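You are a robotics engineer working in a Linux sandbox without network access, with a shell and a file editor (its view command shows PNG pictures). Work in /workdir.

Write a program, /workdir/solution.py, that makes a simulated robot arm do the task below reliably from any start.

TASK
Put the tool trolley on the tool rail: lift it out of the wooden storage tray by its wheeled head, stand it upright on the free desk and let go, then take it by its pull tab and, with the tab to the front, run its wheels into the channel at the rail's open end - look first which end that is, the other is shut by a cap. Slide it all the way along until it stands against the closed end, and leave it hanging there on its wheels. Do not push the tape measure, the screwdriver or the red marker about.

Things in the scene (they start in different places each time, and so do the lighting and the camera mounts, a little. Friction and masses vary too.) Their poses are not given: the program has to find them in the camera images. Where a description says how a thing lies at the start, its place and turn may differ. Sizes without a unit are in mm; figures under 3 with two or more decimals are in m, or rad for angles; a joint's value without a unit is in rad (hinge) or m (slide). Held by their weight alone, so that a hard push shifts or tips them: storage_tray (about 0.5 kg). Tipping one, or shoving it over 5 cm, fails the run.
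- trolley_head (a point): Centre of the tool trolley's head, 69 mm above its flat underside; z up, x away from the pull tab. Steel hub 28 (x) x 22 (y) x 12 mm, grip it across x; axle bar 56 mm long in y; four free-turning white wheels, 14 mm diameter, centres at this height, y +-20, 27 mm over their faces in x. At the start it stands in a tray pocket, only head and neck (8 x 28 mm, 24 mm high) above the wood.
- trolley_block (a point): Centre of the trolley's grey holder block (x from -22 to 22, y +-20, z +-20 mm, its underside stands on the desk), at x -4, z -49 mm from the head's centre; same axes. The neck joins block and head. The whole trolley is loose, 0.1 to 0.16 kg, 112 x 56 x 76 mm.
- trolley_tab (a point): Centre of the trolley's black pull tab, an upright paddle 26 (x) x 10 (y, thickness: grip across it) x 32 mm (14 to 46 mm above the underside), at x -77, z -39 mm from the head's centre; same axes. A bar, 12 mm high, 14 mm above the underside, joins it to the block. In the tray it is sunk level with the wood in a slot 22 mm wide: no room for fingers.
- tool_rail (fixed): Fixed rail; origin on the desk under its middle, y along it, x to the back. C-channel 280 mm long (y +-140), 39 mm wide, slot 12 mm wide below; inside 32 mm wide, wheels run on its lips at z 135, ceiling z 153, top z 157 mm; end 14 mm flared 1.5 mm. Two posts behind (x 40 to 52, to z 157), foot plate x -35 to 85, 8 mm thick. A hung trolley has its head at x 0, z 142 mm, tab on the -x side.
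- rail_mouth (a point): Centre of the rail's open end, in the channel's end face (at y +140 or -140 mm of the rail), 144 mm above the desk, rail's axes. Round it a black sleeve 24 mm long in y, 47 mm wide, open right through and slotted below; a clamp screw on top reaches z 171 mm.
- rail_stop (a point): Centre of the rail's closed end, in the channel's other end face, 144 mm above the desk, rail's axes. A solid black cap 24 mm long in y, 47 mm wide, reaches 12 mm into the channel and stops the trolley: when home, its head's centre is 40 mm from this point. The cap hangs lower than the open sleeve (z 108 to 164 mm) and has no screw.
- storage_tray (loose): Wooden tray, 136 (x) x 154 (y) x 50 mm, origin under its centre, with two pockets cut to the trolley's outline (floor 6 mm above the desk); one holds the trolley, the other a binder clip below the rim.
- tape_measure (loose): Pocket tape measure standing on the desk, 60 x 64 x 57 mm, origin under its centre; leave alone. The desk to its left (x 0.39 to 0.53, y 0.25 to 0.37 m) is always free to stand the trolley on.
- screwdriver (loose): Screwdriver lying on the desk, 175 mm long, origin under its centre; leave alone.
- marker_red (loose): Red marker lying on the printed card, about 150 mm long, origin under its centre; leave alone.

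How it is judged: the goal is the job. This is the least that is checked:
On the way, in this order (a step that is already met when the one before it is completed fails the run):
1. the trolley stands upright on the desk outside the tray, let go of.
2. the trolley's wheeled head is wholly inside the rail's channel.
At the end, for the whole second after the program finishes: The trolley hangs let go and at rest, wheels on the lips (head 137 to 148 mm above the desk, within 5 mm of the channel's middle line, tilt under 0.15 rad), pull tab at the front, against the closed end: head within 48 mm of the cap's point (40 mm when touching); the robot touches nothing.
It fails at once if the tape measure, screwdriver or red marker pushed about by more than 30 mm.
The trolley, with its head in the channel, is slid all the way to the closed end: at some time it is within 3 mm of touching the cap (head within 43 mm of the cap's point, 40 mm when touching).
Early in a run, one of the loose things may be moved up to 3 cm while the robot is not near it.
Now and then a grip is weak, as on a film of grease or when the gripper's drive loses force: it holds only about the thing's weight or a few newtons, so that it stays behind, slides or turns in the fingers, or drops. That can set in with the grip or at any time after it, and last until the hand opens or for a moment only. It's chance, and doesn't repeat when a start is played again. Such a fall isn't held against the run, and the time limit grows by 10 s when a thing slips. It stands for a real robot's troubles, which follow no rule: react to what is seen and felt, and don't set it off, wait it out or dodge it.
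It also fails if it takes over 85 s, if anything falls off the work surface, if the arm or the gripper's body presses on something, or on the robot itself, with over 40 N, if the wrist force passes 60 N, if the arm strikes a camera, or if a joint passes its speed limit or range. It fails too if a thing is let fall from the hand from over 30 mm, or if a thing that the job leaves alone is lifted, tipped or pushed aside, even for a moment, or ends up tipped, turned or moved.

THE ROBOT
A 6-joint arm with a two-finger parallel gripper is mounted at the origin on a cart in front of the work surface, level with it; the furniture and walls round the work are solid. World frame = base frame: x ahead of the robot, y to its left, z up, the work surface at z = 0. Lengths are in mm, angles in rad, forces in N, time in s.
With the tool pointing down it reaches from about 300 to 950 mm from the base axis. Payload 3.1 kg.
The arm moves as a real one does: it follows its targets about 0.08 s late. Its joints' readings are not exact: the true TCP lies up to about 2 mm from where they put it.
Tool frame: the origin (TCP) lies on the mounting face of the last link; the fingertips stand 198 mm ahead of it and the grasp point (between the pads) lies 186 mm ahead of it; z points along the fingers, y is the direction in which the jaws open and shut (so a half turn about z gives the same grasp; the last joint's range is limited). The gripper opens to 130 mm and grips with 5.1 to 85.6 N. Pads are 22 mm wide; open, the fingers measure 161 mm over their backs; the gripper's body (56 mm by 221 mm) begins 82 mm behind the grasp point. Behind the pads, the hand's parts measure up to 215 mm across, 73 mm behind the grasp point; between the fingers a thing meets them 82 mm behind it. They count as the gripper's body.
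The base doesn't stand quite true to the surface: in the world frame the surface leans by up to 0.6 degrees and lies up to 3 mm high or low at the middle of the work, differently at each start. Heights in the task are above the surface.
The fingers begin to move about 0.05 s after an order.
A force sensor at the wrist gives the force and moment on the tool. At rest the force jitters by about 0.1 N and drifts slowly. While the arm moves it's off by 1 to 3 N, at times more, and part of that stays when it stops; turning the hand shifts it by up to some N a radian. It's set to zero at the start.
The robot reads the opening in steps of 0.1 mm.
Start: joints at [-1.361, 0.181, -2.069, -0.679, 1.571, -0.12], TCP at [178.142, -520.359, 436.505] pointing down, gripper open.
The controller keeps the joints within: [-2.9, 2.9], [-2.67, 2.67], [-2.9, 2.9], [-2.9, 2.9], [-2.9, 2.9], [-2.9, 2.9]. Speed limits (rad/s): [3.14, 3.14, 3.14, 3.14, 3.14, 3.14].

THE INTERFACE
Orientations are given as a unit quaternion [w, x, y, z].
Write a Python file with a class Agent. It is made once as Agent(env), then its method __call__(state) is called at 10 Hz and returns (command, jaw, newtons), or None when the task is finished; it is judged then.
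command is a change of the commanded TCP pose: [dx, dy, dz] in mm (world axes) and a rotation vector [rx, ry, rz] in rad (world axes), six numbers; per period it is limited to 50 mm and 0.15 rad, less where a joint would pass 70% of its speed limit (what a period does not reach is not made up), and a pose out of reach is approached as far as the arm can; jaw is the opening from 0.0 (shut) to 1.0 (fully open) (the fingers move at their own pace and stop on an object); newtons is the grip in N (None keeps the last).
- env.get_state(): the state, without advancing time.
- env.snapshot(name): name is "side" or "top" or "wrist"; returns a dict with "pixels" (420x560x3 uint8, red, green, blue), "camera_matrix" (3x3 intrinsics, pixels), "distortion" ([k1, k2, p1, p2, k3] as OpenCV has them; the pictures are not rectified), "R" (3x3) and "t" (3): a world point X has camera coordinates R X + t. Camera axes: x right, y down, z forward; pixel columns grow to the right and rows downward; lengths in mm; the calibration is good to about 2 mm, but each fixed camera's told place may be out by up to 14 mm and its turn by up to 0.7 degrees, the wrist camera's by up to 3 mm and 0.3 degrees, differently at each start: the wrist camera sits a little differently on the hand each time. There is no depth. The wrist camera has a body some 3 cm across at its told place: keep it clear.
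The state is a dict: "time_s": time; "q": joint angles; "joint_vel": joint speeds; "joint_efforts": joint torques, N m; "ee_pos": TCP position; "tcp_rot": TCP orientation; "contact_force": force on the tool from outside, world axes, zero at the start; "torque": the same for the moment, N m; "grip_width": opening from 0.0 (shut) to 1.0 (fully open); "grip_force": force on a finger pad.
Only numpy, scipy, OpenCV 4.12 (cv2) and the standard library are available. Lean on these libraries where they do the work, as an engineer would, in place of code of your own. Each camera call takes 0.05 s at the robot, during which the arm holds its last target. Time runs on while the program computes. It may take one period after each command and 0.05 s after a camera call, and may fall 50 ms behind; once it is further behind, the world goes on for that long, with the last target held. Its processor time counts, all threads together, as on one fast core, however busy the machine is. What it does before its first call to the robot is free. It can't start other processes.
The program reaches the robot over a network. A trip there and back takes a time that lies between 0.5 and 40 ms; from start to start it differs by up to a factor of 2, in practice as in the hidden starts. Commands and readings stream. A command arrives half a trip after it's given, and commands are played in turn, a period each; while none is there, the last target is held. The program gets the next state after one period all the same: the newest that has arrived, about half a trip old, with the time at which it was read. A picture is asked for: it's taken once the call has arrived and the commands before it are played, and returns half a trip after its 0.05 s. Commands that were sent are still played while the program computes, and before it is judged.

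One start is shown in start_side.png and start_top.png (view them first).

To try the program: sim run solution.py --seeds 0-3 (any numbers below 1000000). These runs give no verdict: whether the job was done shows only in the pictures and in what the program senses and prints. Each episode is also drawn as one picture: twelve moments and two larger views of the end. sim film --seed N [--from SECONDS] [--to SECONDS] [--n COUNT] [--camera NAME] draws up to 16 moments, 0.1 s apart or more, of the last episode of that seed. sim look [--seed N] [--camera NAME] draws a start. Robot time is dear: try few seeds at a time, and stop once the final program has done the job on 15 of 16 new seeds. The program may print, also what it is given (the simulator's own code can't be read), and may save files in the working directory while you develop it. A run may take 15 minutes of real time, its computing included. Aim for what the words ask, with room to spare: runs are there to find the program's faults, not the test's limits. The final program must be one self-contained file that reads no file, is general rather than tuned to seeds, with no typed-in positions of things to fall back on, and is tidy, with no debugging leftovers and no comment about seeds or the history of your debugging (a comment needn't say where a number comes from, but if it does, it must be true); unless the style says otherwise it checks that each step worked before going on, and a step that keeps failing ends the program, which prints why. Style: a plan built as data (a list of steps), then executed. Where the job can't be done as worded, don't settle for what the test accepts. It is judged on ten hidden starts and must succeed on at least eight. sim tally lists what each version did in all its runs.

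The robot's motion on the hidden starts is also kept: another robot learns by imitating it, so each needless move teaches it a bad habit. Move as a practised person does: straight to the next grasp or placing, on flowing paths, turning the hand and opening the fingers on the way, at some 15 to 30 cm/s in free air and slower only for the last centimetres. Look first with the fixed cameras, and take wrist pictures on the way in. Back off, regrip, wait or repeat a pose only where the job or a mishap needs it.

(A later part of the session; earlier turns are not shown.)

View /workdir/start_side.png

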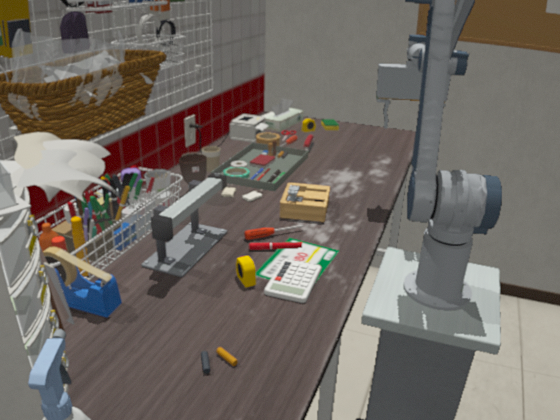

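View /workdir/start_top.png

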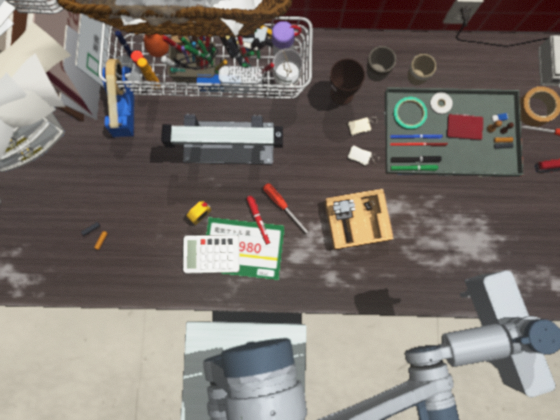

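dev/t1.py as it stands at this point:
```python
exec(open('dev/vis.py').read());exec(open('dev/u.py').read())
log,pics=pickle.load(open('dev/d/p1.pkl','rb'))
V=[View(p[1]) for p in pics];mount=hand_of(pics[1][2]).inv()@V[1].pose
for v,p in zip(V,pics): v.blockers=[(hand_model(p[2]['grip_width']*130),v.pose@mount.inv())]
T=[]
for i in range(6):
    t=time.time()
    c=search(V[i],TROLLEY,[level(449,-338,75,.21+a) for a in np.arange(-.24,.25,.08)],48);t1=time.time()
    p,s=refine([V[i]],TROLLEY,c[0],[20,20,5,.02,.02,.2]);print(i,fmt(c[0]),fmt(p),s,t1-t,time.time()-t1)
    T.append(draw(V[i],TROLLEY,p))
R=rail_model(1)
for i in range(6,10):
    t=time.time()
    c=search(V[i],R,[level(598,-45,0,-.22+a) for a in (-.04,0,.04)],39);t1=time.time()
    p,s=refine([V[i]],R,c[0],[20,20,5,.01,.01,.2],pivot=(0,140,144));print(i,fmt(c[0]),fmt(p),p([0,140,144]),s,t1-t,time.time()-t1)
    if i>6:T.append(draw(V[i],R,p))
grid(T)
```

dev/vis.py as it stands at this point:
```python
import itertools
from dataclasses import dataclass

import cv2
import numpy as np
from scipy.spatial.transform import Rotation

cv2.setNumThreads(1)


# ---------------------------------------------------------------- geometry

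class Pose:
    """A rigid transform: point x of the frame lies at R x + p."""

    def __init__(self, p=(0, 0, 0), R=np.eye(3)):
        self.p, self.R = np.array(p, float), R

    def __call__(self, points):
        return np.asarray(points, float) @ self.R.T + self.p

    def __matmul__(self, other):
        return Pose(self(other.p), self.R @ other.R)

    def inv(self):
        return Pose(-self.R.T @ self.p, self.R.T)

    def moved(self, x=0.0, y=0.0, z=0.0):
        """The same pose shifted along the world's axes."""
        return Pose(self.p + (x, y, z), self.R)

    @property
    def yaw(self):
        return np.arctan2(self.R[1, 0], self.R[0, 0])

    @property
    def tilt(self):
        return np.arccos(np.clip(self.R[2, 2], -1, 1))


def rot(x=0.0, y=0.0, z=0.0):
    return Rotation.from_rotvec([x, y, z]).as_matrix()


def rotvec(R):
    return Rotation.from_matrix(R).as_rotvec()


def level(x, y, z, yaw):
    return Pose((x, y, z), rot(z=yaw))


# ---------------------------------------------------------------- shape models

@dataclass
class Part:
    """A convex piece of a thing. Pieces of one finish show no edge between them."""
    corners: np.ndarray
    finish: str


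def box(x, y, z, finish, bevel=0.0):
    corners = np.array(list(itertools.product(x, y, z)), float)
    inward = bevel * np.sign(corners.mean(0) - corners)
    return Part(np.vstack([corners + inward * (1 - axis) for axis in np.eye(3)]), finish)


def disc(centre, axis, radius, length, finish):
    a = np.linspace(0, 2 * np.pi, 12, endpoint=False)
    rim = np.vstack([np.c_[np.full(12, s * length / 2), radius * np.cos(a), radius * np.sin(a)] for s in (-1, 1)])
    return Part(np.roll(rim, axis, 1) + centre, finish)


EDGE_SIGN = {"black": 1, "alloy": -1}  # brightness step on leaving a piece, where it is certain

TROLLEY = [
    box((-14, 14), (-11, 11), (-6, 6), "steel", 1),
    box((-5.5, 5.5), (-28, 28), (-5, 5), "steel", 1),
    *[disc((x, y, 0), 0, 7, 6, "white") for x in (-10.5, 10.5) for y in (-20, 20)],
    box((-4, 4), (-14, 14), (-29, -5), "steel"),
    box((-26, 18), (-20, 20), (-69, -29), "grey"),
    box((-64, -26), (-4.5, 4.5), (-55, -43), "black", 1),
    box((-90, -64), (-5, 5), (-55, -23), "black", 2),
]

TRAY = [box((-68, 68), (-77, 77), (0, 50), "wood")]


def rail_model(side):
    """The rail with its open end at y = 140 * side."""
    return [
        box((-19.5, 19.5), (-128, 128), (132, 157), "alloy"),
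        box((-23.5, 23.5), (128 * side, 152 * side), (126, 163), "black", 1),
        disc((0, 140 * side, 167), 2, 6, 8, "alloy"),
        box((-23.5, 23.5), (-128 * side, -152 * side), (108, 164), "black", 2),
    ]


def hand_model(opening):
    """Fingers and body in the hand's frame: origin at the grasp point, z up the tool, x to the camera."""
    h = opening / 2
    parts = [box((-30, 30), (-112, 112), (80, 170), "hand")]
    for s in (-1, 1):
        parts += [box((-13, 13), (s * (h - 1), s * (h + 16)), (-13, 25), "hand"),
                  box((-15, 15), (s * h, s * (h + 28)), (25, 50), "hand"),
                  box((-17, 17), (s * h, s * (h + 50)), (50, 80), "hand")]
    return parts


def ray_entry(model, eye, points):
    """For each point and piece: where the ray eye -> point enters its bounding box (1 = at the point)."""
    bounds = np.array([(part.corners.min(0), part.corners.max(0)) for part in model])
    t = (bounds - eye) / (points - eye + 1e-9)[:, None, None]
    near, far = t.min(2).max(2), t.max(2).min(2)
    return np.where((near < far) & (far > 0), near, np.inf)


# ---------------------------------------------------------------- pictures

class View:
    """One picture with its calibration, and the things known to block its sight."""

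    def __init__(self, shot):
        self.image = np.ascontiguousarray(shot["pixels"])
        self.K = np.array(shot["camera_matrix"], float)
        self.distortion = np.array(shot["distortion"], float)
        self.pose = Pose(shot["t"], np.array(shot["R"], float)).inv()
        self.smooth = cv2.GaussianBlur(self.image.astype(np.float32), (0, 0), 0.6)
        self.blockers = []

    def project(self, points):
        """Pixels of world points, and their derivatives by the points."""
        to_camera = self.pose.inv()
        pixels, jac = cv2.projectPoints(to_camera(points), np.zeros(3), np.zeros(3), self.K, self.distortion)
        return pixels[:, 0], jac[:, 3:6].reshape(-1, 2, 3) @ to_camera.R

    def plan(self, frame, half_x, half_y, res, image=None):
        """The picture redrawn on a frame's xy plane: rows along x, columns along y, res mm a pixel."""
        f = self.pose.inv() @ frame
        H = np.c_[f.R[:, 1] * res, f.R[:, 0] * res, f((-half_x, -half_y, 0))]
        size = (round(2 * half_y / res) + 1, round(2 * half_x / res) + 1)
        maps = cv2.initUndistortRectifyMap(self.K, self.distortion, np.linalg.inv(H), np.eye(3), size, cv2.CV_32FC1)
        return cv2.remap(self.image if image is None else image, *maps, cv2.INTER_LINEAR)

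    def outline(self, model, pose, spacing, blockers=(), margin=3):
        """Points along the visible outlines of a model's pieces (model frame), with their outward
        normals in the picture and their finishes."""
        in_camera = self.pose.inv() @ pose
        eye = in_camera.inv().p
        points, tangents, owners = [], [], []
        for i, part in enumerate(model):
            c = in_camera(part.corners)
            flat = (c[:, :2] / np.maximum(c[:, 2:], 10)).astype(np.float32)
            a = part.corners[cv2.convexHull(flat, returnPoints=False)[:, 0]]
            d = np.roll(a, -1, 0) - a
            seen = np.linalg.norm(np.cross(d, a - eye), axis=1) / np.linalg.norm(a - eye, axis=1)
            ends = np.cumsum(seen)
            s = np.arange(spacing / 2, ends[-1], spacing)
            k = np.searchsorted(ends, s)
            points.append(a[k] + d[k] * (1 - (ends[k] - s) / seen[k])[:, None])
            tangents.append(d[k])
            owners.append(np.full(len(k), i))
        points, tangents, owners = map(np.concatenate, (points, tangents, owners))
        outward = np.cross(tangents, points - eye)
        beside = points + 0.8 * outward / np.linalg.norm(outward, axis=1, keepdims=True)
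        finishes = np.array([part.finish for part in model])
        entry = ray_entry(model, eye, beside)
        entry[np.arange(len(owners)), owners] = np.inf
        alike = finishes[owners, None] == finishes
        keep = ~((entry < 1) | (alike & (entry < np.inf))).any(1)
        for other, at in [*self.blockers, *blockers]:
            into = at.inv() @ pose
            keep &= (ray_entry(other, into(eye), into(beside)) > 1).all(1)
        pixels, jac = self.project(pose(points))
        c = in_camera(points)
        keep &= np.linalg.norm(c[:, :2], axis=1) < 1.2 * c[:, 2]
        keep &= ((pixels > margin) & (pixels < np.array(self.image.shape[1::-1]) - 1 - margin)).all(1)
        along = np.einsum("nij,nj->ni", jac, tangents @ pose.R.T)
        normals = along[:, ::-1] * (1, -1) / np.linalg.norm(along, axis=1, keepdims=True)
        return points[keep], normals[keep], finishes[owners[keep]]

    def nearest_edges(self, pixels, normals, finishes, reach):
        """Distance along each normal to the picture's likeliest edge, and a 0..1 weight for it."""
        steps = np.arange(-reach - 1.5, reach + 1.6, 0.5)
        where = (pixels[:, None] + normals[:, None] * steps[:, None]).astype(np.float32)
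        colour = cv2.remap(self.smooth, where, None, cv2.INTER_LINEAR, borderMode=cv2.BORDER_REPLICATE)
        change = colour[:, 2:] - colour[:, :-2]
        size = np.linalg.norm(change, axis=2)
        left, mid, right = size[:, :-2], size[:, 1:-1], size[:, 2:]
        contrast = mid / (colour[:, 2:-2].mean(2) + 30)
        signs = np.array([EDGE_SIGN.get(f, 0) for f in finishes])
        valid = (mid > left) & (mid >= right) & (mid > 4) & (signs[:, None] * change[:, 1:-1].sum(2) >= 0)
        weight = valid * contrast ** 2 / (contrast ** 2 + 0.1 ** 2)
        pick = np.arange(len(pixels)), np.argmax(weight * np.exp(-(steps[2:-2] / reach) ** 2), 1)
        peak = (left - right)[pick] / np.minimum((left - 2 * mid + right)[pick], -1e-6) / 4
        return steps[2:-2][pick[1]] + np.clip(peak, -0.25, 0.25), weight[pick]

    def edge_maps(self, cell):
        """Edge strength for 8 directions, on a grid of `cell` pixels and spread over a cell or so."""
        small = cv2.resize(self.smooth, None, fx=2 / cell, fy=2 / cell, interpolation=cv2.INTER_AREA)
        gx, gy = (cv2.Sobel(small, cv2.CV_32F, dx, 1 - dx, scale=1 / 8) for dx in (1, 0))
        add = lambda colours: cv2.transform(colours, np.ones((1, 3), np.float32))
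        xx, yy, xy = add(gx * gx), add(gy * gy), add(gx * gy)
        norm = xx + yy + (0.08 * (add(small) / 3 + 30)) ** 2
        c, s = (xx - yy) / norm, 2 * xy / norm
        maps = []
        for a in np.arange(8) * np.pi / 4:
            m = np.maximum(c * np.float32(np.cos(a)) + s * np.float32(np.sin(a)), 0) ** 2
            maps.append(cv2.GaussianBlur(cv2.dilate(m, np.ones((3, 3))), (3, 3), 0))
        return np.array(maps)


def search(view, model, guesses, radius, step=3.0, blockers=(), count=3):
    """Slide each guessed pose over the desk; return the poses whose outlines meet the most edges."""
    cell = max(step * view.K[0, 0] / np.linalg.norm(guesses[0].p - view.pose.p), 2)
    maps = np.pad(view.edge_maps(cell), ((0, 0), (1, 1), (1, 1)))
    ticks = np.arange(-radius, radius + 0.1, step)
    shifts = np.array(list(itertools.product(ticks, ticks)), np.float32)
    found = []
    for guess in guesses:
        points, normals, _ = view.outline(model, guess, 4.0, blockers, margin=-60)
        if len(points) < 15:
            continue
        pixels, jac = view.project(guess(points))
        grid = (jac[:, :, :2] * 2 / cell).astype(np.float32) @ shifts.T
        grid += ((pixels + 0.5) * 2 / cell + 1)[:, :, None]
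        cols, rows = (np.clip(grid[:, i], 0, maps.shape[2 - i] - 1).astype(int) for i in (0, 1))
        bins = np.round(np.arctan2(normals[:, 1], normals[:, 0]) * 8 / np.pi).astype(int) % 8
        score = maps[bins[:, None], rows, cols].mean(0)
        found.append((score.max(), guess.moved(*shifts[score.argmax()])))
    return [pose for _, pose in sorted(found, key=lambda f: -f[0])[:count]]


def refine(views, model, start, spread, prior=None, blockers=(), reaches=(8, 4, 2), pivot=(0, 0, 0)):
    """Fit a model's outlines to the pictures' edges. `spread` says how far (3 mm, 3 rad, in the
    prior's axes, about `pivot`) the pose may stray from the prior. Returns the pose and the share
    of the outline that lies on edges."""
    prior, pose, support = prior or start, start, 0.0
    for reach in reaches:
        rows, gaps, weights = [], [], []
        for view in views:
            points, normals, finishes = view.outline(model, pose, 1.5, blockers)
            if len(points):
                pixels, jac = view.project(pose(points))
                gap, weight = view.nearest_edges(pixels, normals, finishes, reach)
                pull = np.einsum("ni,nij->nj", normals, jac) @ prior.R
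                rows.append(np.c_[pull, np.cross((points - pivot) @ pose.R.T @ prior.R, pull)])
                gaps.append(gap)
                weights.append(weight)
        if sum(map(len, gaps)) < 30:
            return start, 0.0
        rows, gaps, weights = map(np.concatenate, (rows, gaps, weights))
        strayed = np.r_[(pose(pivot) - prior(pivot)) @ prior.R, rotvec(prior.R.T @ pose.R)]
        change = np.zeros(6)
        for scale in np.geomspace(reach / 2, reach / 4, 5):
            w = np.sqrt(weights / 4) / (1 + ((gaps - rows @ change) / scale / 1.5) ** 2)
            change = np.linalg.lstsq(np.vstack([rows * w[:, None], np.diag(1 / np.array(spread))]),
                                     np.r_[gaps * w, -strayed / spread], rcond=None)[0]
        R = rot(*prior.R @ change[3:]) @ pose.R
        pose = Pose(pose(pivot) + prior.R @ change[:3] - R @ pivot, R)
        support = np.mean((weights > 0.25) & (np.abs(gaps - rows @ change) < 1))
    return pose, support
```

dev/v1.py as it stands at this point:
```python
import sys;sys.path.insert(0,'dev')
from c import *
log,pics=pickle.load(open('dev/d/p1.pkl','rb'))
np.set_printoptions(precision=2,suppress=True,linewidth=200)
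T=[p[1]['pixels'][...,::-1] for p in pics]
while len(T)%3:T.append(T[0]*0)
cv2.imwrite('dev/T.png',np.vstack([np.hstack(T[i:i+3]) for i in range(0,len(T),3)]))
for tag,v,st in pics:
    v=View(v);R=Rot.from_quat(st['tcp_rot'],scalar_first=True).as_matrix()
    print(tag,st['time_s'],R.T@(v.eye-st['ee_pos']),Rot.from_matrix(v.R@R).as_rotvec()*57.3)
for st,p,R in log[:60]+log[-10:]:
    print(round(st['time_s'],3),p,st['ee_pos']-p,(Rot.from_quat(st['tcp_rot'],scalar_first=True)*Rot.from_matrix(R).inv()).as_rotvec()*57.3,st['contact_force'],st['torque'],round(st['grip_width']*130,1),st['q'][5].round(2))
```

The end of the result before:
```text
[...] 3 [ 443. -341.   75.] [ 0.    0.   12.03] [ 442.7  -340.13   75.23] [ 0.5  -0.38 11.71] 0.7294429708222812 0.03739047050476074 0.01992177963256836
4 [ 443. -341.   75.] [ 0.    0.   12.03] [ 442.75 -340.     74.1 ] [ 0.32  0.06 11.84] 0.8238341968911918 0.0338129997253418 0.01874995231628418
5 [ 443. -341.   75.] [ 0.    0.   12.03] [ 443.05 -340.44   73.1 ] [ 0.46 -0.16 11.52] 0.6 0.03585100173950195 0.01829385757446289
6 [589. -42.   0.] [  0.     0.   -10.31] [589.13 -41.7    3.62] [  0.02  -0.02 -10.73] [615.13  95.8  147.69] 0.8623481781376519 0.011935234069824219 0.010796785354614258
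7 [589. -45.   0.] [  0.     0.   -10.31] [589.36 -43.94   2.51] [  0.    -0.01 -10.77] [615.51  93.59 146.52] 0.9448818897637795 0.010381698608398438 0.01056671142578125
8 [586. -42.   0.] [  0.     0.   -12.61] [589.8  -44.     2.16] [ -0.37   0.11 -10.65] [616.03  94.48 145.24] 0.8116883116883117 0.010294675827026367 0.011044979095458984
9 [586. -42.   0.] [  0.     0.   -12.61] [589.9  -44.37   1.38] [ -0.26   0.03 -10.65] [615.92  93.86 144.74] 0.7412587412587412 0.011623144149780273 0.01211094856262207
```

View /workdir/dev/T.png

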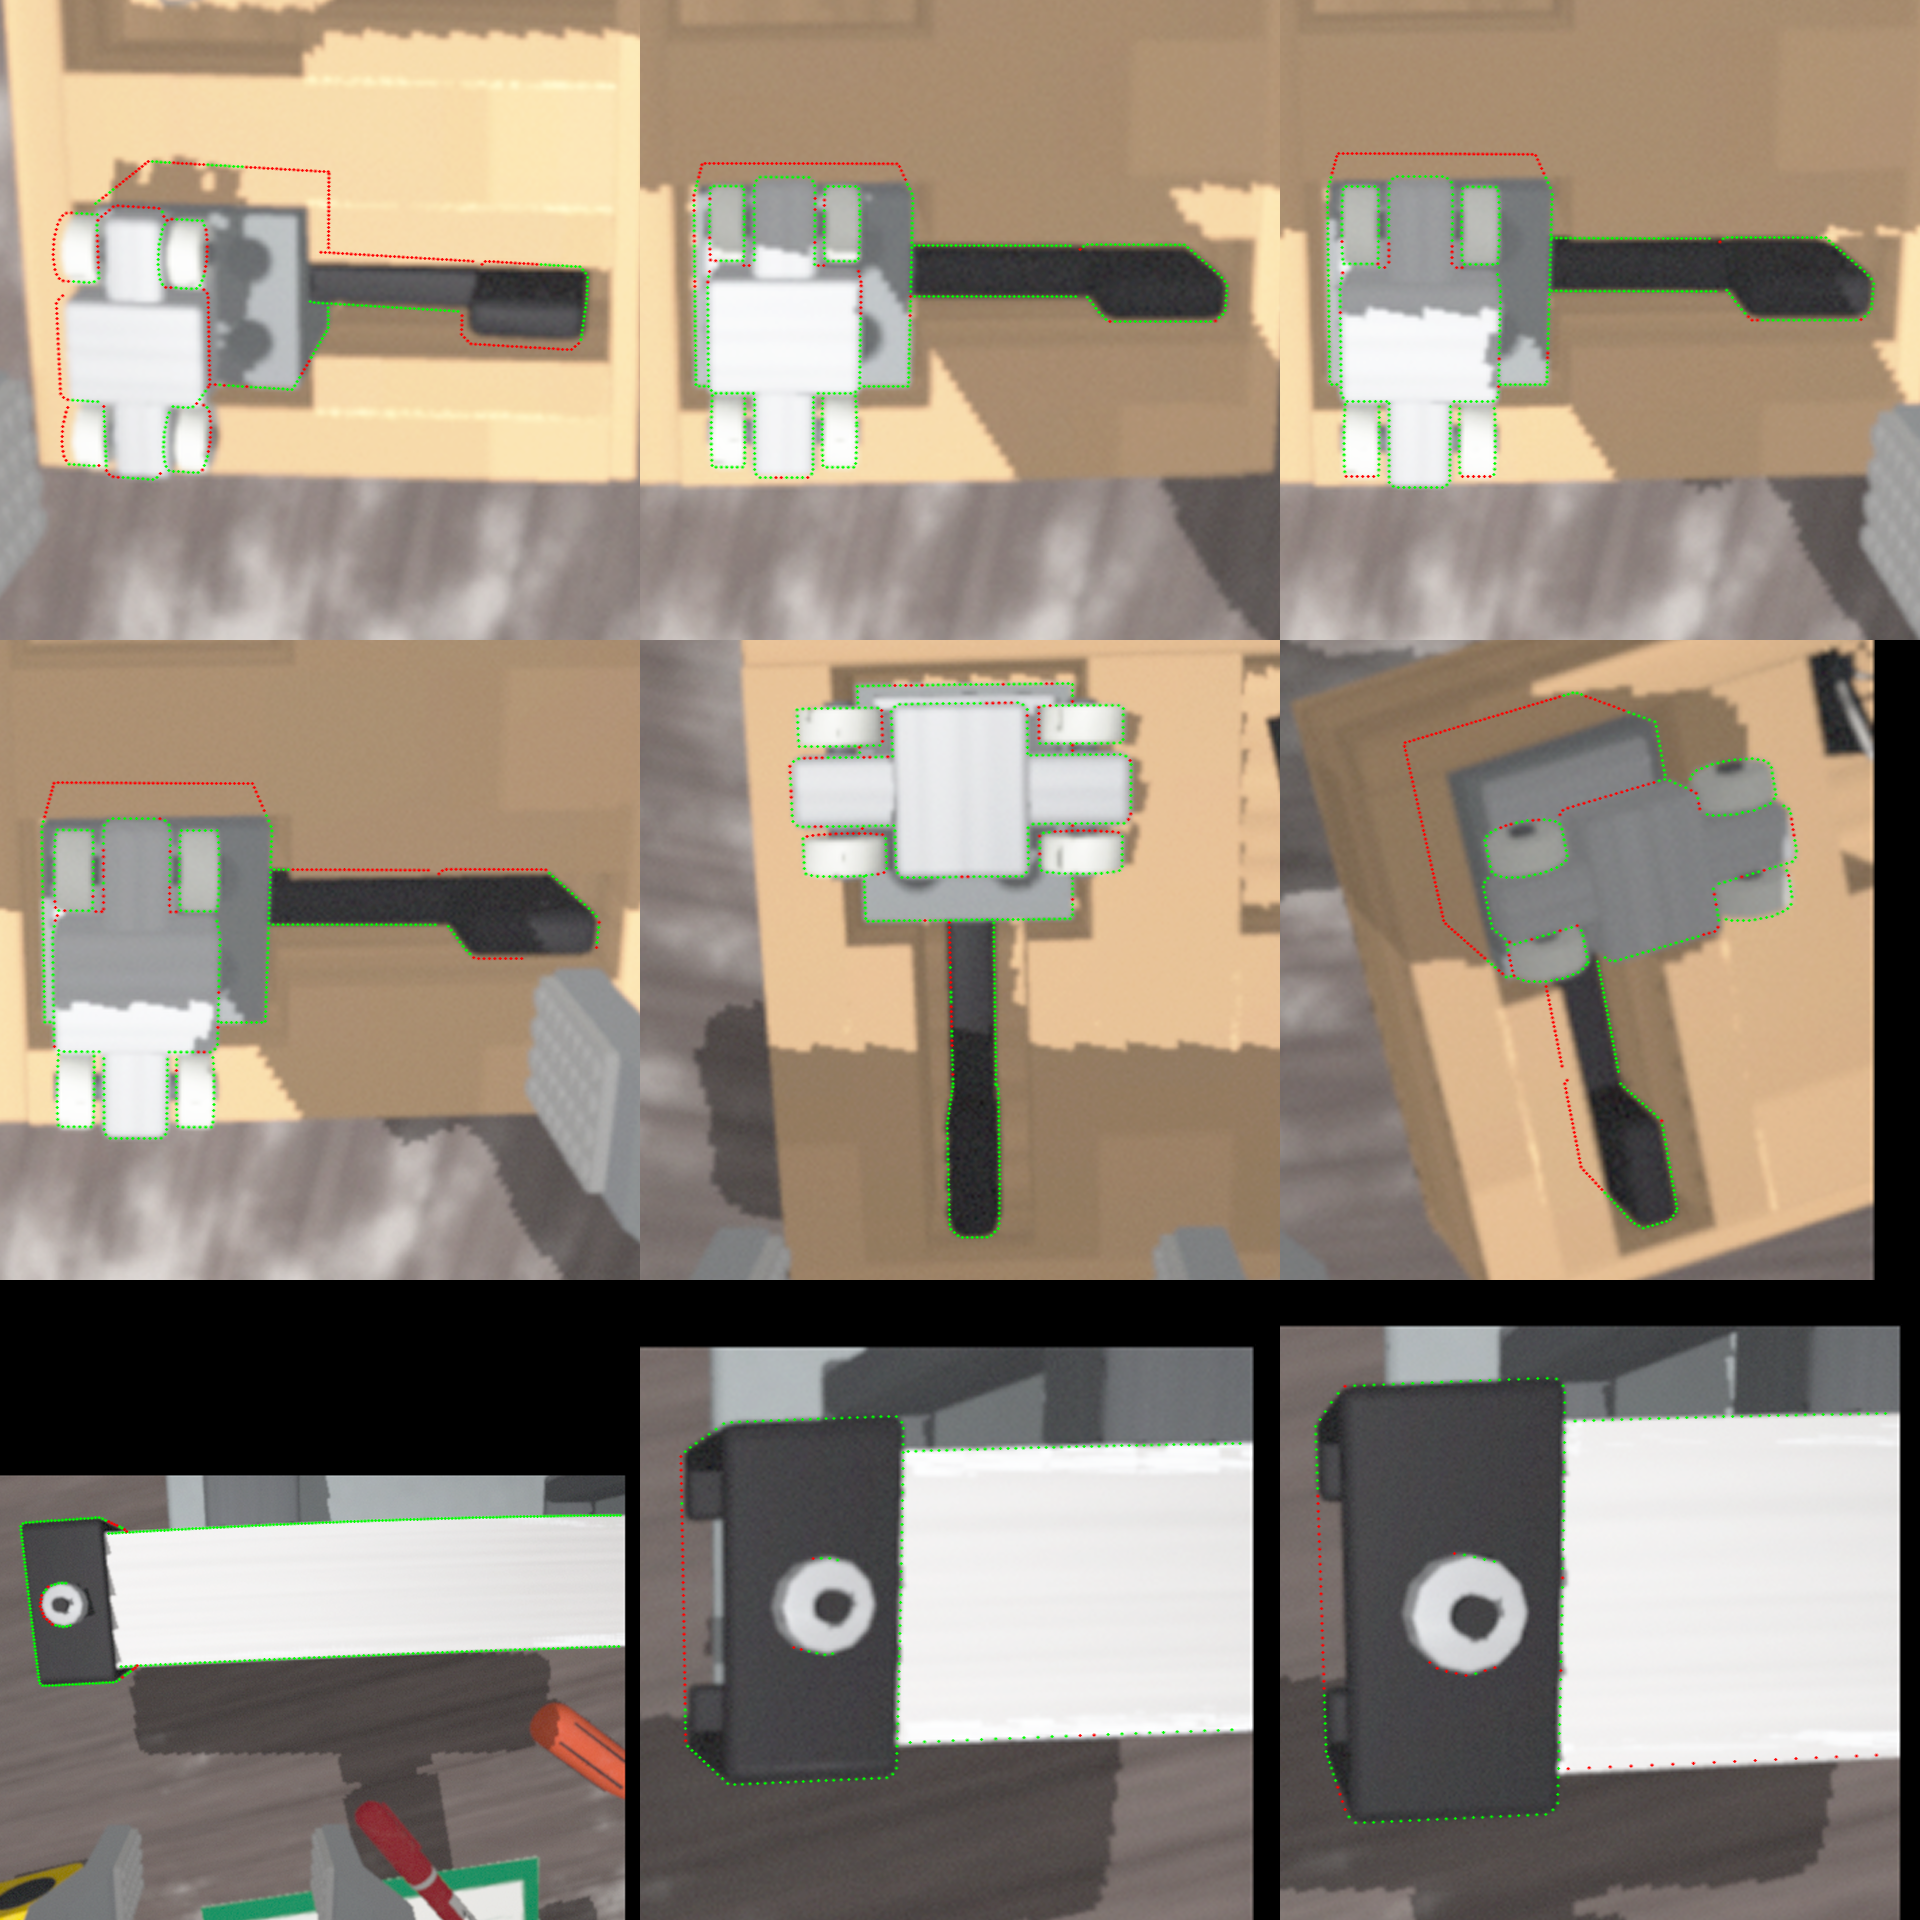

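```bash
cd /workdir; python3 - <<'E'
s=open('dev/vis.py').read()
s=s.replace('''TRAY = [box((-68, 68), (-77, 77), (0, 50), "wood")]
''','''POCKET = [box((23, 35), (-45, 45), (-75, -25), None),
          *[box(x, (s * y, s * 45), (-75, -25), None) for x, y in (((-30, 23), 24), ((-100, -30), 11)) for s in (-1, 1)]]
''')
s=s.replace('''    """A convex piece of a thing. Pieces of one finish show no edge between them."""''','''    """A convex piece of a thing. Pieces of one finish show no edge between them;
    a piece without a finish only hides others."""''')
s=s.replace('''        for i, part in enumerate(model):
''','''        for i, part in enumerate(model):
            if part.finish is None:
                continue
''')
s=s.replace('''        box((-23.5, 23.5), (128 * side, 152 * side), (126, 163), "black", 1),
        disc((0, 140 * side, 167), 2, 6, 8, "alloy"),''','''        box((-23.5, 23.5), (128 * side, 152 * side), (157, 163), "black", 1),
        *[box((s * 19, s * 23.5), (128 * side, 152 * side), (126, 158), "black", 1) for s in (-1, 1)],
        disc((0, 140 * side, 167), 2, 6, 8, "steel"),''')
open('dev/vis.py','w').write(s)
E
cat > dev/rest.py <<'E'


# ---------------------------------------------------------------- first look, from above

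WORK_AREA = level(550, 0, 0, 0)  # middle of the stretch of desk that is searched
POCKET_HEAD = (34, 36, 75)       # head of a trolley in the tray's left pocket, tray frame


def wood_mask(image):
    return cv2.inRange(cv2.cvtColor(image, cv2.COLOR_RGB2HSV), (10, 70, 90), (34, 200, 255))


def find_tray(view):
    """Pose of the wooden rectangle nearest the tray's size, its x along the short side."""
    half_x, half_y, res = 320, 650, 2.5
    frame = WORK_AREA.moved(z=50)
    mask = cv2.morphologyEx(wood_mask(view.plan(frame, half_x, half_y, res)), cv2.MORPH_OPEN, np.ones((3, 3)))
    boxes = [cv2.minAreaRect(c) for c in cv2.findContours(mask, cv2.RETR_EXTERNAL, cv2.CHAIN_APPROX_SIMPLE)[0]]
    misfit = lambda b: np.abs(np.sort(b[1]) * res - (136, 154)).sum()
    if not boxes or misfit(best := min(boxes, key=misfit)) > 50:
        raise Mishap("the tray is not in the top picture")
    (col, row), _, angle = best
    yaw = (np.pi / 4 - np.radians(angle)) % (np.pi / 2) - np.pi / 4
    return level(*frame((row * res - half_x, col * res - half_y, -50)), yaw)


def find_trolley_in_tray(view, tray):
    """The trolley's pose, from which pocket shows a steel head."""
    x, y, z = POCKET_HEAD
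    heads = [tray @ Pose((x, s * y, z)) for s in (-1, 1)]
    return min(heads, key=lambda head: wood_mask(view.plan(head, 14, 28, 2)).mean())


def screw_contrast(view, rail, side):
    """How much brighter the place of the clamp screw is than the black end piece round it."""
    patch = view.plan(rail @ Pose((0, 140 * side, 169)), 20, 5, 1).min(2)
    return np.percentile(patch[13:-13], 85) / (np.median(np.r_[patch[:8], patch[-8:]]) + 10)


def find_rail(view):
    """The rail's pose and the side (+1 or -1 in its y) of its open end."""
    half_x, half_y, res = 240, 440, 4.0
    bar = np.zeros((15, 73), np.float32)
    bar[3:-3, 5:-5] = 1
    found = []
    for yaw in np.arange(-0.48, 0.5, 0.06):
        frame = WORK_AREA @ level(0, 0, 157, yaw)
        grey = np.minimum(view.plan(frame, half_x, half_y, res).min(2), 170).astype(np.float32)
        _, score, _, (col, row) = cv2.minMaxLoc(cv2.matchTemplate(grey, bar, cv2.TM_CCOEFF_NORMED))
        found.append((score, frame @ Pose(((row + 7) * res - half_x, (col + 36) * res - half_y, -157))))
    score, rail = max(found, key=lambda f: f[0])
    if score < 0.5:
        raise Mishap("the rail is not in the top picture")
    rail, _ = refine([view], CHANNEL, rail, (10, 10, 0.1, 1e-3, 1e-3, 0.1), reaches=(4, 2))
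    return rail, max((-1, 1), key=lambda side: screw_contrast(view, rail, side))


def desk_offset(top, wrist, centre):
    """How far the top camera misplaces the desk, from matching its markings with a wrist picture."""
    half, slack, res = 220, 45, 2.5

    def markings(view, half, sight):
        colour = view.plan(centre, half, half, res, cv2.blur(view.image, (3, 3)) if view is wrist else None)
        seen = view.plan(centre, half, half, res, sight) & ~wood_mask(colour)
        grey = np.log(colour.mean(2, dtype=np.float32) + 20)
        detail = cv2.GaussianBlur(grey, (0, 0), 1) - cv2.GaussianBlur(grey, (0, 0), 3)
        return np.clip(detail, -0.05, 0.05) * (cv2.erode(seen, np.ones((13, 13))) == 255)

    whole = np.full(top.image.shape[:2], 255, np.uint8)
    past_fingers = whole.copy()
    past_fingers[375:] = past_fingers[250:, :120] = past_fingers[250:, -160:] = 0
    match = cv2.matchTemplate(markings(top, half + slack, whole), markings(wrist, half, past_fingers), cv2.TM_CCORR_NORMED)
    _, score, _, (col, row) = cv2.minMaxLoc(match)
    print('reg', round(score, 2))
    return np.array([row * res - slack, col * res - slack, 0])


# ---------------------------------------------------------------- the arm

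PERIOD = 0.1
FULL_OPENING = 130.0
TCP = Pose((0, 0, 186), np.diag([1.0, -1.0, -1.0]))  # in the hand's frame
START = level(178.142, -520.359, 250.505, -1.241)    # the hand's first target
FAST, BRISK, SLOW, FEEL = 280, 150, 70, 22           # mm/s
TURN_RATE = 1.2                                      # rad/s


class Mishap(Exception):
    """A step's check has failed."""


class Arm:
    """Leads the hand along a route of waypoints that can be changed under way. A moving
    average rounds the corners and softens starts and stops."""

    def __init__(self, state):
        self.sense(state)
        self.target = START
        self.halt(START)
        self.opening, self.squeeze = FULL_OPENING, None

    def sense(self, state):
        R = Rotation.from_quat(state["tcp_rot"], scalar_first=True).as_matrix()
        self.hand = Pose(state["ee_pos"], R) @ TCP.inv()
        self.force = np.array(state["contact_force"], float)
        self.width = state["grip_width"] * FULL_OPENING
        self.pad_force = state["grip_force"]
        self.joints = state["q"]

    def follow(self, *route):
        """Replace the route by these (pose, speed) waypoints."""
        self.route = list(route)

    def halt(self, pose):
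        self.route, self.trail = [], deque([pose] * 4, maxlen=4)

    @property
    def lead(self):
        return self.trail[-1]

    def remaining(self):
        """Length of the way still ahead of the hand."""
        way = [self.hand.p, self.lead.p, *(pose.p for pose, _ in self.route)]
        return np.linalg.norm(np.diff(way, axis=0), axis=1).sum()

    def arrived(self, within=1.5):
        return not self.route and self.trail[0] is self.lead and self.remaining() < within

    def command(self):
        lead, time = self.lead, PERIOD
        while self.route and time > 0:
            goal, speed = self.route[0]
            shift, turn = goal.p - lead.p, rotvec(goal.R @ lead.R.T)
            need = max(np.linalg.norm(shift) / speed, np.linalg.norm(turn) / TURN_RATE)
            if need <= time:
                lead = self.route.pop(0)[0]
            else:
                lead = Pose(lead.p + shift * time / need, rot(*turn * time / need) @ lead.R)
            time -= need
        self.trail.append(lead)
        old, self.target = self.target, Pose(np.mean([t.p for t in self.trail], 0),
                                             Rotation.from_matrix([t.R for t in self.trail]).mean().as_matrix())
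        change = np.r_[(self.target @ TCP).p - (old @ TCP).p, rotvec(self.target.R @ old.R.T)]
        return change, self.opening / FULL_OPENING, self.squeeze


# ---------------------------------------------------------------- the job

FREE_DESK = ((390, 530), (250, 370))
STANDING, CARRYING, RUNNING = 69, 150, 143.7  # heights of the head
HOME = 100                                    # from the rail's middle to the head, at the cap
TAB_GRIP = Pose((-77, 0, -39))
ON_DESK = (20, 20, 5, 0.02, 0.02, 0.2)
IN_HAND = (3, 3, 3, 0.1, 0.1, 0.1)


def head_grip(lean=0.0):
    """The hand on the hub, jaws across x, leaning towards the trolley's -y."""
    return Pose((0, 0, 0), rot(x=lean) @ rot(z=-np.pi / 2))


class Job:
    """What is known of the scene, and the steps. A step is a generator that yields once a period."""

    def __init__(self, env, arm):
        self.env, self.arm = env, arm
        self.mount = self.top = self.rail = self.side = self.trolley = self.held = self.grip = None

    # -- helpers

    def until(self, done, limit=8.0):
        for _ in range(round(limit / PERIOD)):
            if done():
                return
            yield
            if self.held and self.arm.width < self.held_width - 4:
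                raise Mishap("the trolley has left the fingers")
        raise Mishap("the hand did not get where it was sent")

    def near(self, distance):
        yield from self.until(lambda: self.arm.remaining() < distance)

    def look(self):
        """A wrist picture; the arm is sent on before it is worked on."""
        view = View(self.env.snapshot("wrist"))
        view.hand = view.pose @ self.mount.inv()
        view.blockers = [(hand_model(self.arm.width), view.hand)]
        yield
        return view

    def see_held(self, view):
        """Measure how the trolley sits in the fingers."""
        pose, support = refine([view], TROLLEY, view.hand @ self.held, IN_HAND, pivot=self.grip.p)
        held = view.hand.inv() @ pose
        print('held', fmt(self.grip @ held), round(support, 2))
        if support < 0.5:
            raise Mishap("the trolley has slipped in the fingers")
        self.held = held

    def hand_for(self, trolley):
        return trolley @ self.held.inv()

    def rail_gap(self, hand):
        """Room between the gripper's body and the rail."""
        body = np.array(list(itertools.product((-28, 28), np.linspace(-111, 111, 13), (75, 100, 125))))
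        outside = np.abs((self.rail.inv() @ hand)(body) - (0, 0, 85)) - (24, 152, 86)
        return np.linalg.norm(np.maximum(outside, 0), axis=1).min()

    def round_rail(self, start, goal):
        """Trolley poses that lead from start to goal past the rail's front."""
        a, b = self.rail.inv()([start.p, goal.p])[:, :2]
        front, end = -85, 205
        corners = [np.array([front, s * end]) for s in np.sign(a[1] - b[1]) * np.array([1, -1])]

        def cost(way):
            points = np.linspace(way[:-1], way[1:], 40).reshape(-1, 2)
            depth = np.minimum(points[:, 0] - front, end - np.abs(points[:, 1])).max()
            return np.linalg.norm(np.diff(way, axis=0), axis=1).sum() + 50 * max(depth, 0)

        way = min((np.array([a, *via, b]) for via in ([], corners[:1], corners[1:], corners)), key=cost)
        length = np.cumsum(np.linalg.norm(np.diff(way, axis=0), axis=1)) + 1e-6
        turn = rotvec(goal.R @ start.R.T)
        return [Pose((*self.rail((*p, 0))[:2], goal.p[2]), rot(*turn * s) @ start.R)
                for p, s in zip(way[1:], length / length[-1])]

    def standing_place(self):
        """A pose on the free desk, square to the rail unless the hand needs more room."""
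        (x0, x1), (y0, y1) = FREE_DESK
        places = [(turn * 100 + abs(x - x1 + 40) / 2 + abs(y - y0 - 50) / 2, level(x, y, STANDING, self.rail.yaw + turn))
                  for turn in (0, 0.5, 1.0) for x in (x0 + 35, x0 + 65, x1 - 40) for y in (y0 + 50, y1 - 30)]
        gap = lambda place: min(self.rail_gap(place @ self.grip), self.rail_gap(place @ TAB_GRIP))
        return min(places, key=lambda c: c[0] + 20 * max(25 - gap(c[1]), 0))[1]

    def on_rail(self, along, up=0.0):
        """The trolley in line with the channel, `along` mm from its middle towards the mouth."""
        return self.rail @ Pose((0, along * self.side, RUNNING + up))

    def close_on(self, grip, width, newtons):
        arm = self.arm
        yield from self.until(lambda: not arm.route and arm.remaining() < 3)
        arm.opening, arm.squeeze = 0, newtons
        for _ in range(10):
            before = arm.width
            yield
            if arm.pad_force > 1 and abs(arm.width - before) < 0.5:
                break
        print('width', arm.width, arm.pad_force)
        if abs(arm.width - width) > 3:
            raise Mishap(f"the fingers closed to {arm.width:.0f} mm, not {width}")
        self.grip, self.held, self.held_width = grip, grip.inv(), width

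    def release(self, opening):
        arm = self.arm
        self.trolley, self.held = arm.hand @ self.held, None
        arm.opening = opening
        yield from self.until(lambda: arm.width > opening - 15)

    # -- steps

    def survey(self):
        wrist = View(self.env.snapshot("wrist"))
        self.arm.sense(self.env.get_state())
        self.mount = self.arm.hand.inv() @ wrist.pose
        self.top = View(self.env.snapshot("top"))
        self.trolley = find_trolley_in_tray(self.top, find_tray(self.top))
        self.arm.follow(((self.trolley @ head_grip()).moved(z=120), FAST))
        yield
        self.rail, self.side = find_rail(self.top)
        print('coarse', fmt(self.trolley), fmt(self.rail), self.side)
        yield

    def take_head(self):
        arm, model = self.arm, TROLLEY + POCKET
        yield from self.near(110)
        far = yield from self.look()
        offset = desk_offset(self.top, far, level(*far.pose.p[:2], 0, 0))
        self.rail = self.rail.moved(*-offset)
        guesses = [self.trolley.moved(*-offset) @ level(0, 0, 0, a) for a in np.arange(-0.24, 0.25, 0.08)]
        self.trolley, support = refine([far], model, search(far, model, guesses, 45)[0], ON_DESK)
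        print('far', offset, fmt(self.trolley), round(support, 2))
        if support < 0.4:
            raise Mishap("the trolley is not in its pocket")
        grips = [head_grip(lean) for lean in (0, 0.2, 0.4)]
        grip = next((g for g in grips if self.rail_gap(self.trolley @ g) > 18), grips[-1])
        hand = self.trolley @ grip
        arm.follow((hand @ Pose((0, 0, 80)), FAST), (hand @ Pose((0, 0, 25)), BRISK), (hand, SLOW))
        arm.opening = 60
        yield from self.near(85)
        close = yield from self.look()
        self.trolley, support = refine([far, close], model, self.trolley, ON_DESK, reaches=(6, 2))
        print('close', fmt(self.trolley), round(support, 2))
        hand = level(*self.trolley.p, self.trolley.yaw) @ grip
        arm.follow((hand, SLOW))
        yield from self.close_on(grip, 28, 60)

    def lift_out(self):
        arm = self.arm
        self.place = self.standing_place()
        start = arm.lead @ self.held
        clear = start.moved(z=CARRYING - start.p[2])
        way = self.round_rail(clear, self.place.moved(z=CARRYING - STANDING))
        arm.follow((self.hand_for(start.moved(z=50)), 110), (self.hand_for(clear), BRISK), *((self.hand_for(p), FAST) for p in way))
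        yield from self.near(90)

    def stand(self):
        arm = self.arm
        self.see_held((yield from self.look()))
        hand = self.hand_for(self.place)
        arm.follow(*arm.route, (hand.moved(z=9), BRISK), (hand.moved(z=-14), FEEL))
        yield from self.until(lambda: arm.hand.p[2] < hand.p[2] + 22)
        free = arm.force[2]
        yield from self.until(lambda: arm.force[2] > free + 4)
        arm.halt(Pose(arm.hand.p, arm.lead.R))
        print('stood', fmt(arm.hand @ self.held))
        yield from self.release(60)

    def take_tab(self):
        arm = self.arm
        hand = self.trolley @ TAB_GRIP
        arm.follow((arm.lead.moved(z=40), BRISK), (hand.moved(z=80), FAST), (hand.moved(z=20), BRISK), (hand, SLOW))
        yield from self.until(lambda: len(arm.route) < 3)
        arm.opening = 44
        view = yield from self.look()
        self.trolley, support = refine([view], TROLLEY, self.trolley, ON_DESK, reaches=(12, 4, 2))
        print('tab', fmt(self.trolley), round(support, 2))
        if support < 0.4:
            raise Mishap("the trolley does not stand where it was put")
        hand = level(*self.trolley.p, self.trolley.yaw) @ TAB_GRIP
        arm.follow((hand.moved(z=20), BRISK), (hand, SLOW))
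        yield from self.close_on(TAB_GRIP, 10, 80)

    def carry(self):
        arm = self.arm
        start = arm.lead @ self.held
        clear = start.moved(z=80)
        way = self.round_rail(clear, self.on_rail(208, up=50))
        arm.follow((self.hand_for(start.moved(z=25)), SLOW), (self.hand_for(clear), BRISK), *((self.hand_for(p), FAST) for p in way))
        yield from self.until(lambda: arm.hand.p[2] > self.hand_for(start).p[2] + 8)
        self.see_held((yield from self.look()))
        yield from self.near(25)

    def line_up(self):
        arm, model = self.arm, rail_model(self.side)
        mouth = (0, 140 * self.side, 144)
        high = yield from self.look()
        high.blockers.append((TROLLEY, high.hand @ self.held))
        guess = search(high, model, [self.rail], 24, step=2)[0]
        self.rail, support = refine([high], model, guess, (20, 20, 5, 0.006, 0.006, 0.03), pivot=mouth)
        print('rail', fmt(self.rail), self.rail(mouth), round(support, 2), screw_contrast(high, self.rail, self.side))
        arm.follow((self.hand_for(self.on_rail(190)), 110))
        yield from self.near(3)
        low = yield from self.look()
        self.see_held(low)
        low.blockers.append((TROLLEY, low.hand @ self.held))
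        prior = level(*self.rail.p, self.rail.yaw)
        self.rail, support = refine([low], model, self.rail, (20, 20, 5, 0.006, 0.006, 0.03), prior, pivot=mouth, reaches=(6, 2))
        print('rail', fmt(self.rail), self.rail(mouth), round(support, 2))

    def run_in(self):
        arm = self.arm
        at = lambda along: self.hand_for(self.on_rail(along))
        arm.follow((at(184), 40), (at(150), 40), (at(110), SLOW), (at(-HOME + 8), 130), (at(-HOME - 12), FEEL))
        free = arm.force
        yield from self.until(lambda: (arm.force - free) @ self.rail.R[:, 1] * self.side > 6 or np.linalg.norm(arm.force - free) > 25)
        arm.halt(Pose(arm.hand.p, arm.lead.R))
        print('stopped', fmt(self.rail.inv() @ arm.hand @ self.held))
        yield

    def let_go(self):
        arm = self.arm
        yield from self.release(44)
        arm.follow((arm.lead @ Pose((-10, 0, 60)), BRISK))
        yield from self.near(5)
        view = yield from self.look()
        view.blockers.append((rail_model(self.side), self.rail))
        pose, support = refine([view], TROLLEY, self.trolley, (2, 10, 1, 0.01, 0.03, 0.05))
        print('end', fmt(self.rail.inv() @ pose), round(support, 2))


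PLAN = [Job.survey, Job.take_head, Job.lift_out, Job.stand, Job.take_tab, Job.carry, Job.line_up, Job.run_in, Job.let_go]


class Agent:
    def __init__(self, env):
        self.env, self.arm, self.run = env, None, self.execute()

    def execute(self):
        self.job = job = Job(self.env, self.arm)
        for step in PLAN:
            self.step = step.__name__
            try:
                yield from step(job)
            except Mishap as why:
                print(f"{step.__name__}: {why}")
                return

    def __call__(self, state):
        self.arm = self.arm or Arm(state)
        self.arm.sense(state)
        return None if next(self.run, "over") == "over" else self.arm.command()
E
python3 - <<'E'
s=open('dev/vis.py').read()+open('dev/rest.py').read()
s=s.replace("import itertools\n","import itertools\nfrom collections import deque\n")
s=s.replace('''def rail_model(side):''','''CHANNEL = [box((-19.5, 19.5), (-128, 128), (132, 157), "alloy"),
           *[box((-23.5, 23.5), (128 * s, 152 * s), (126, 163), None) for s in ()]]


def rail_model(side):''').replace('''"alloy"),
           *[box((-23.5, 23.5), (128 * s, 152 * s), (126, 163), None) for s in ()]]''','"alloy")]').replace('''        box((-19.5, 19.5), (-128, 128), (132, 157), "alloy"),
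        box((-23.5''','''        *CHANNEL,
        box((-23.5''')
open('solution.py','w').write(s)
E
cat > dev/wrap.py <<'E'
import os
exec(open('/workdir/solution.py').read())
exec(open('/workdir/dev/u.py').read())
Base=Agent
class Env:
    def __init__(s,env,ag): s.env=env;s.ag=ag
    def get_state(s): return s.env.get_state()
    def snapshot(s,n):
        v=s.env.snapshot(n);s.ag.pics.append((getattr(s.ag,'step',''),n,v,s.env.get_state()));return v
class Agent(Base):
    def __init__(s,env):
        s.pics=[];s.log=[];s.f='/workdir/dev/d/run_%d.pkl'%time.time_ns();s.last=None
        Base.__init__(s,Env(env,s))
    def save(s): pickle.dump((s.log,s.pics),open(s.f,'wb'))
    def __call__(s,st):
        if not s.log: print(s.f)
        t=time.process_time()
        try: r=Base.__call__(s,st)
        except BaseException: s.save();raise
        r=s.meddle(st,r)
        j=s.job
        s.log.append(dict(st=st,step=s.step,cmd=r,tp=s.arm.target.p,tR=s.arm.target.R,cpu=time.process_time()-t,rail=(j.rail.p,j.rail.R) if j.rail else None,held=(j.held.p,j.held.R) if j.held else None))
        if s.step!=s.last: s.last=s.step;print('--',s.step,round(st['time_s'],1))
        if r is None: s.save()
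        return r
    def meddle(s,st,r): return r
E
cat > dev/go.sh <<'E'
#!/bin/bash
# go.sh seeds [program]
cd /workdir; sim run ${2:-dev/wrap.py} --seeds $1 > dev/o.txt; python3 - <<'P'
import re,os
t=open('dev/o.txt').read()
for blk in re.split(r'(?m)^(?=seed \d+:)',t):
    m=re.match(r'seed (\d+):.*?(/workdir/dev/d/run_\d+.pkl)',blk,re.S)
    if m and os.path.exists(m[2]): os.rename(m[2],'dev/d/r%s.pkl'%m[1])
print(re.sub(r'.*run_\d+.pkl\n','',t))
P
E
chmod +x dev/go.sh
cat > dev/t2.py <<'E'
exec(open('solution.py').read());exec(open('dev/u.py').read())
import glob
ref=pickle.load(open('dev/d/s13.pkl','rb'))['top']
shots=[pickle.load(open('dev/d/s%d.pkl'%i,'rb'))['top'] for i in range(16)]+[dict(ref,pixels=cv2.imread(f)[...,::-1]) for f in sorted(glob.glob('dev/looks/*.png'))]
T=[];M=[]
for i,s in enumerate(shots):
    v=View(s);tr=find_tray(v);h=find_trolley_in_tray(v,tr);r,sd=find_rail(v)
    M.append([screw_contrast(v,r,sd),screw_contrast(v,r,-sd),*sorted(wood_mask(v.plan(tr@Pose((34,k*36,75)),14,28,2)).mean() for k in(-1,1))])
    T.append(np.hstack([v.plan(h,50,60,1.5),v.plan(r@level(0,0,160,0 if sd>0 else np.pi),50,175,1.5)])[::-1,::-1,::-1])
M=np.array(M);print(M.min(0),M.max(0),M.argmin(0),M.argmax(0));grid(T,6)
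log,pics=pickle.load(open('dev/d/p1.pkl','rb'));top=View(shots[0])
for k in range(3):
    w=View(pics[k][1]);t=time.time();print(desk_offset(top,w,level(*w.pose.p[:2],0,0)),time.time()-t)
print(fmt(find_trolley_in_tray(top,find_tray(top))),fmt(find_rail(top)[0]))
E
python3 dev/t2.py
```

View /workdir/dev/T.png

```text
[  0.86   0.56   4.1  120.76] [  4.35   0.93  40.45 242.1 ] [44  7 12 62] [84 83 51 89]
reg 0.27
[ 0. -5.  0.] 0.0060977935791015625
reg 0.39
[ 2.5 -7.5  0. ] 0.00578618049621582
reg 0.29
[ 2.5 -7.5  0. ] 0.005492448806762695
[ 446.61 -340.36   75.  ] [ 0.    0.   11.69] [602.26 -46.97   0.  ] [  0.    -0.   -11.58]
```

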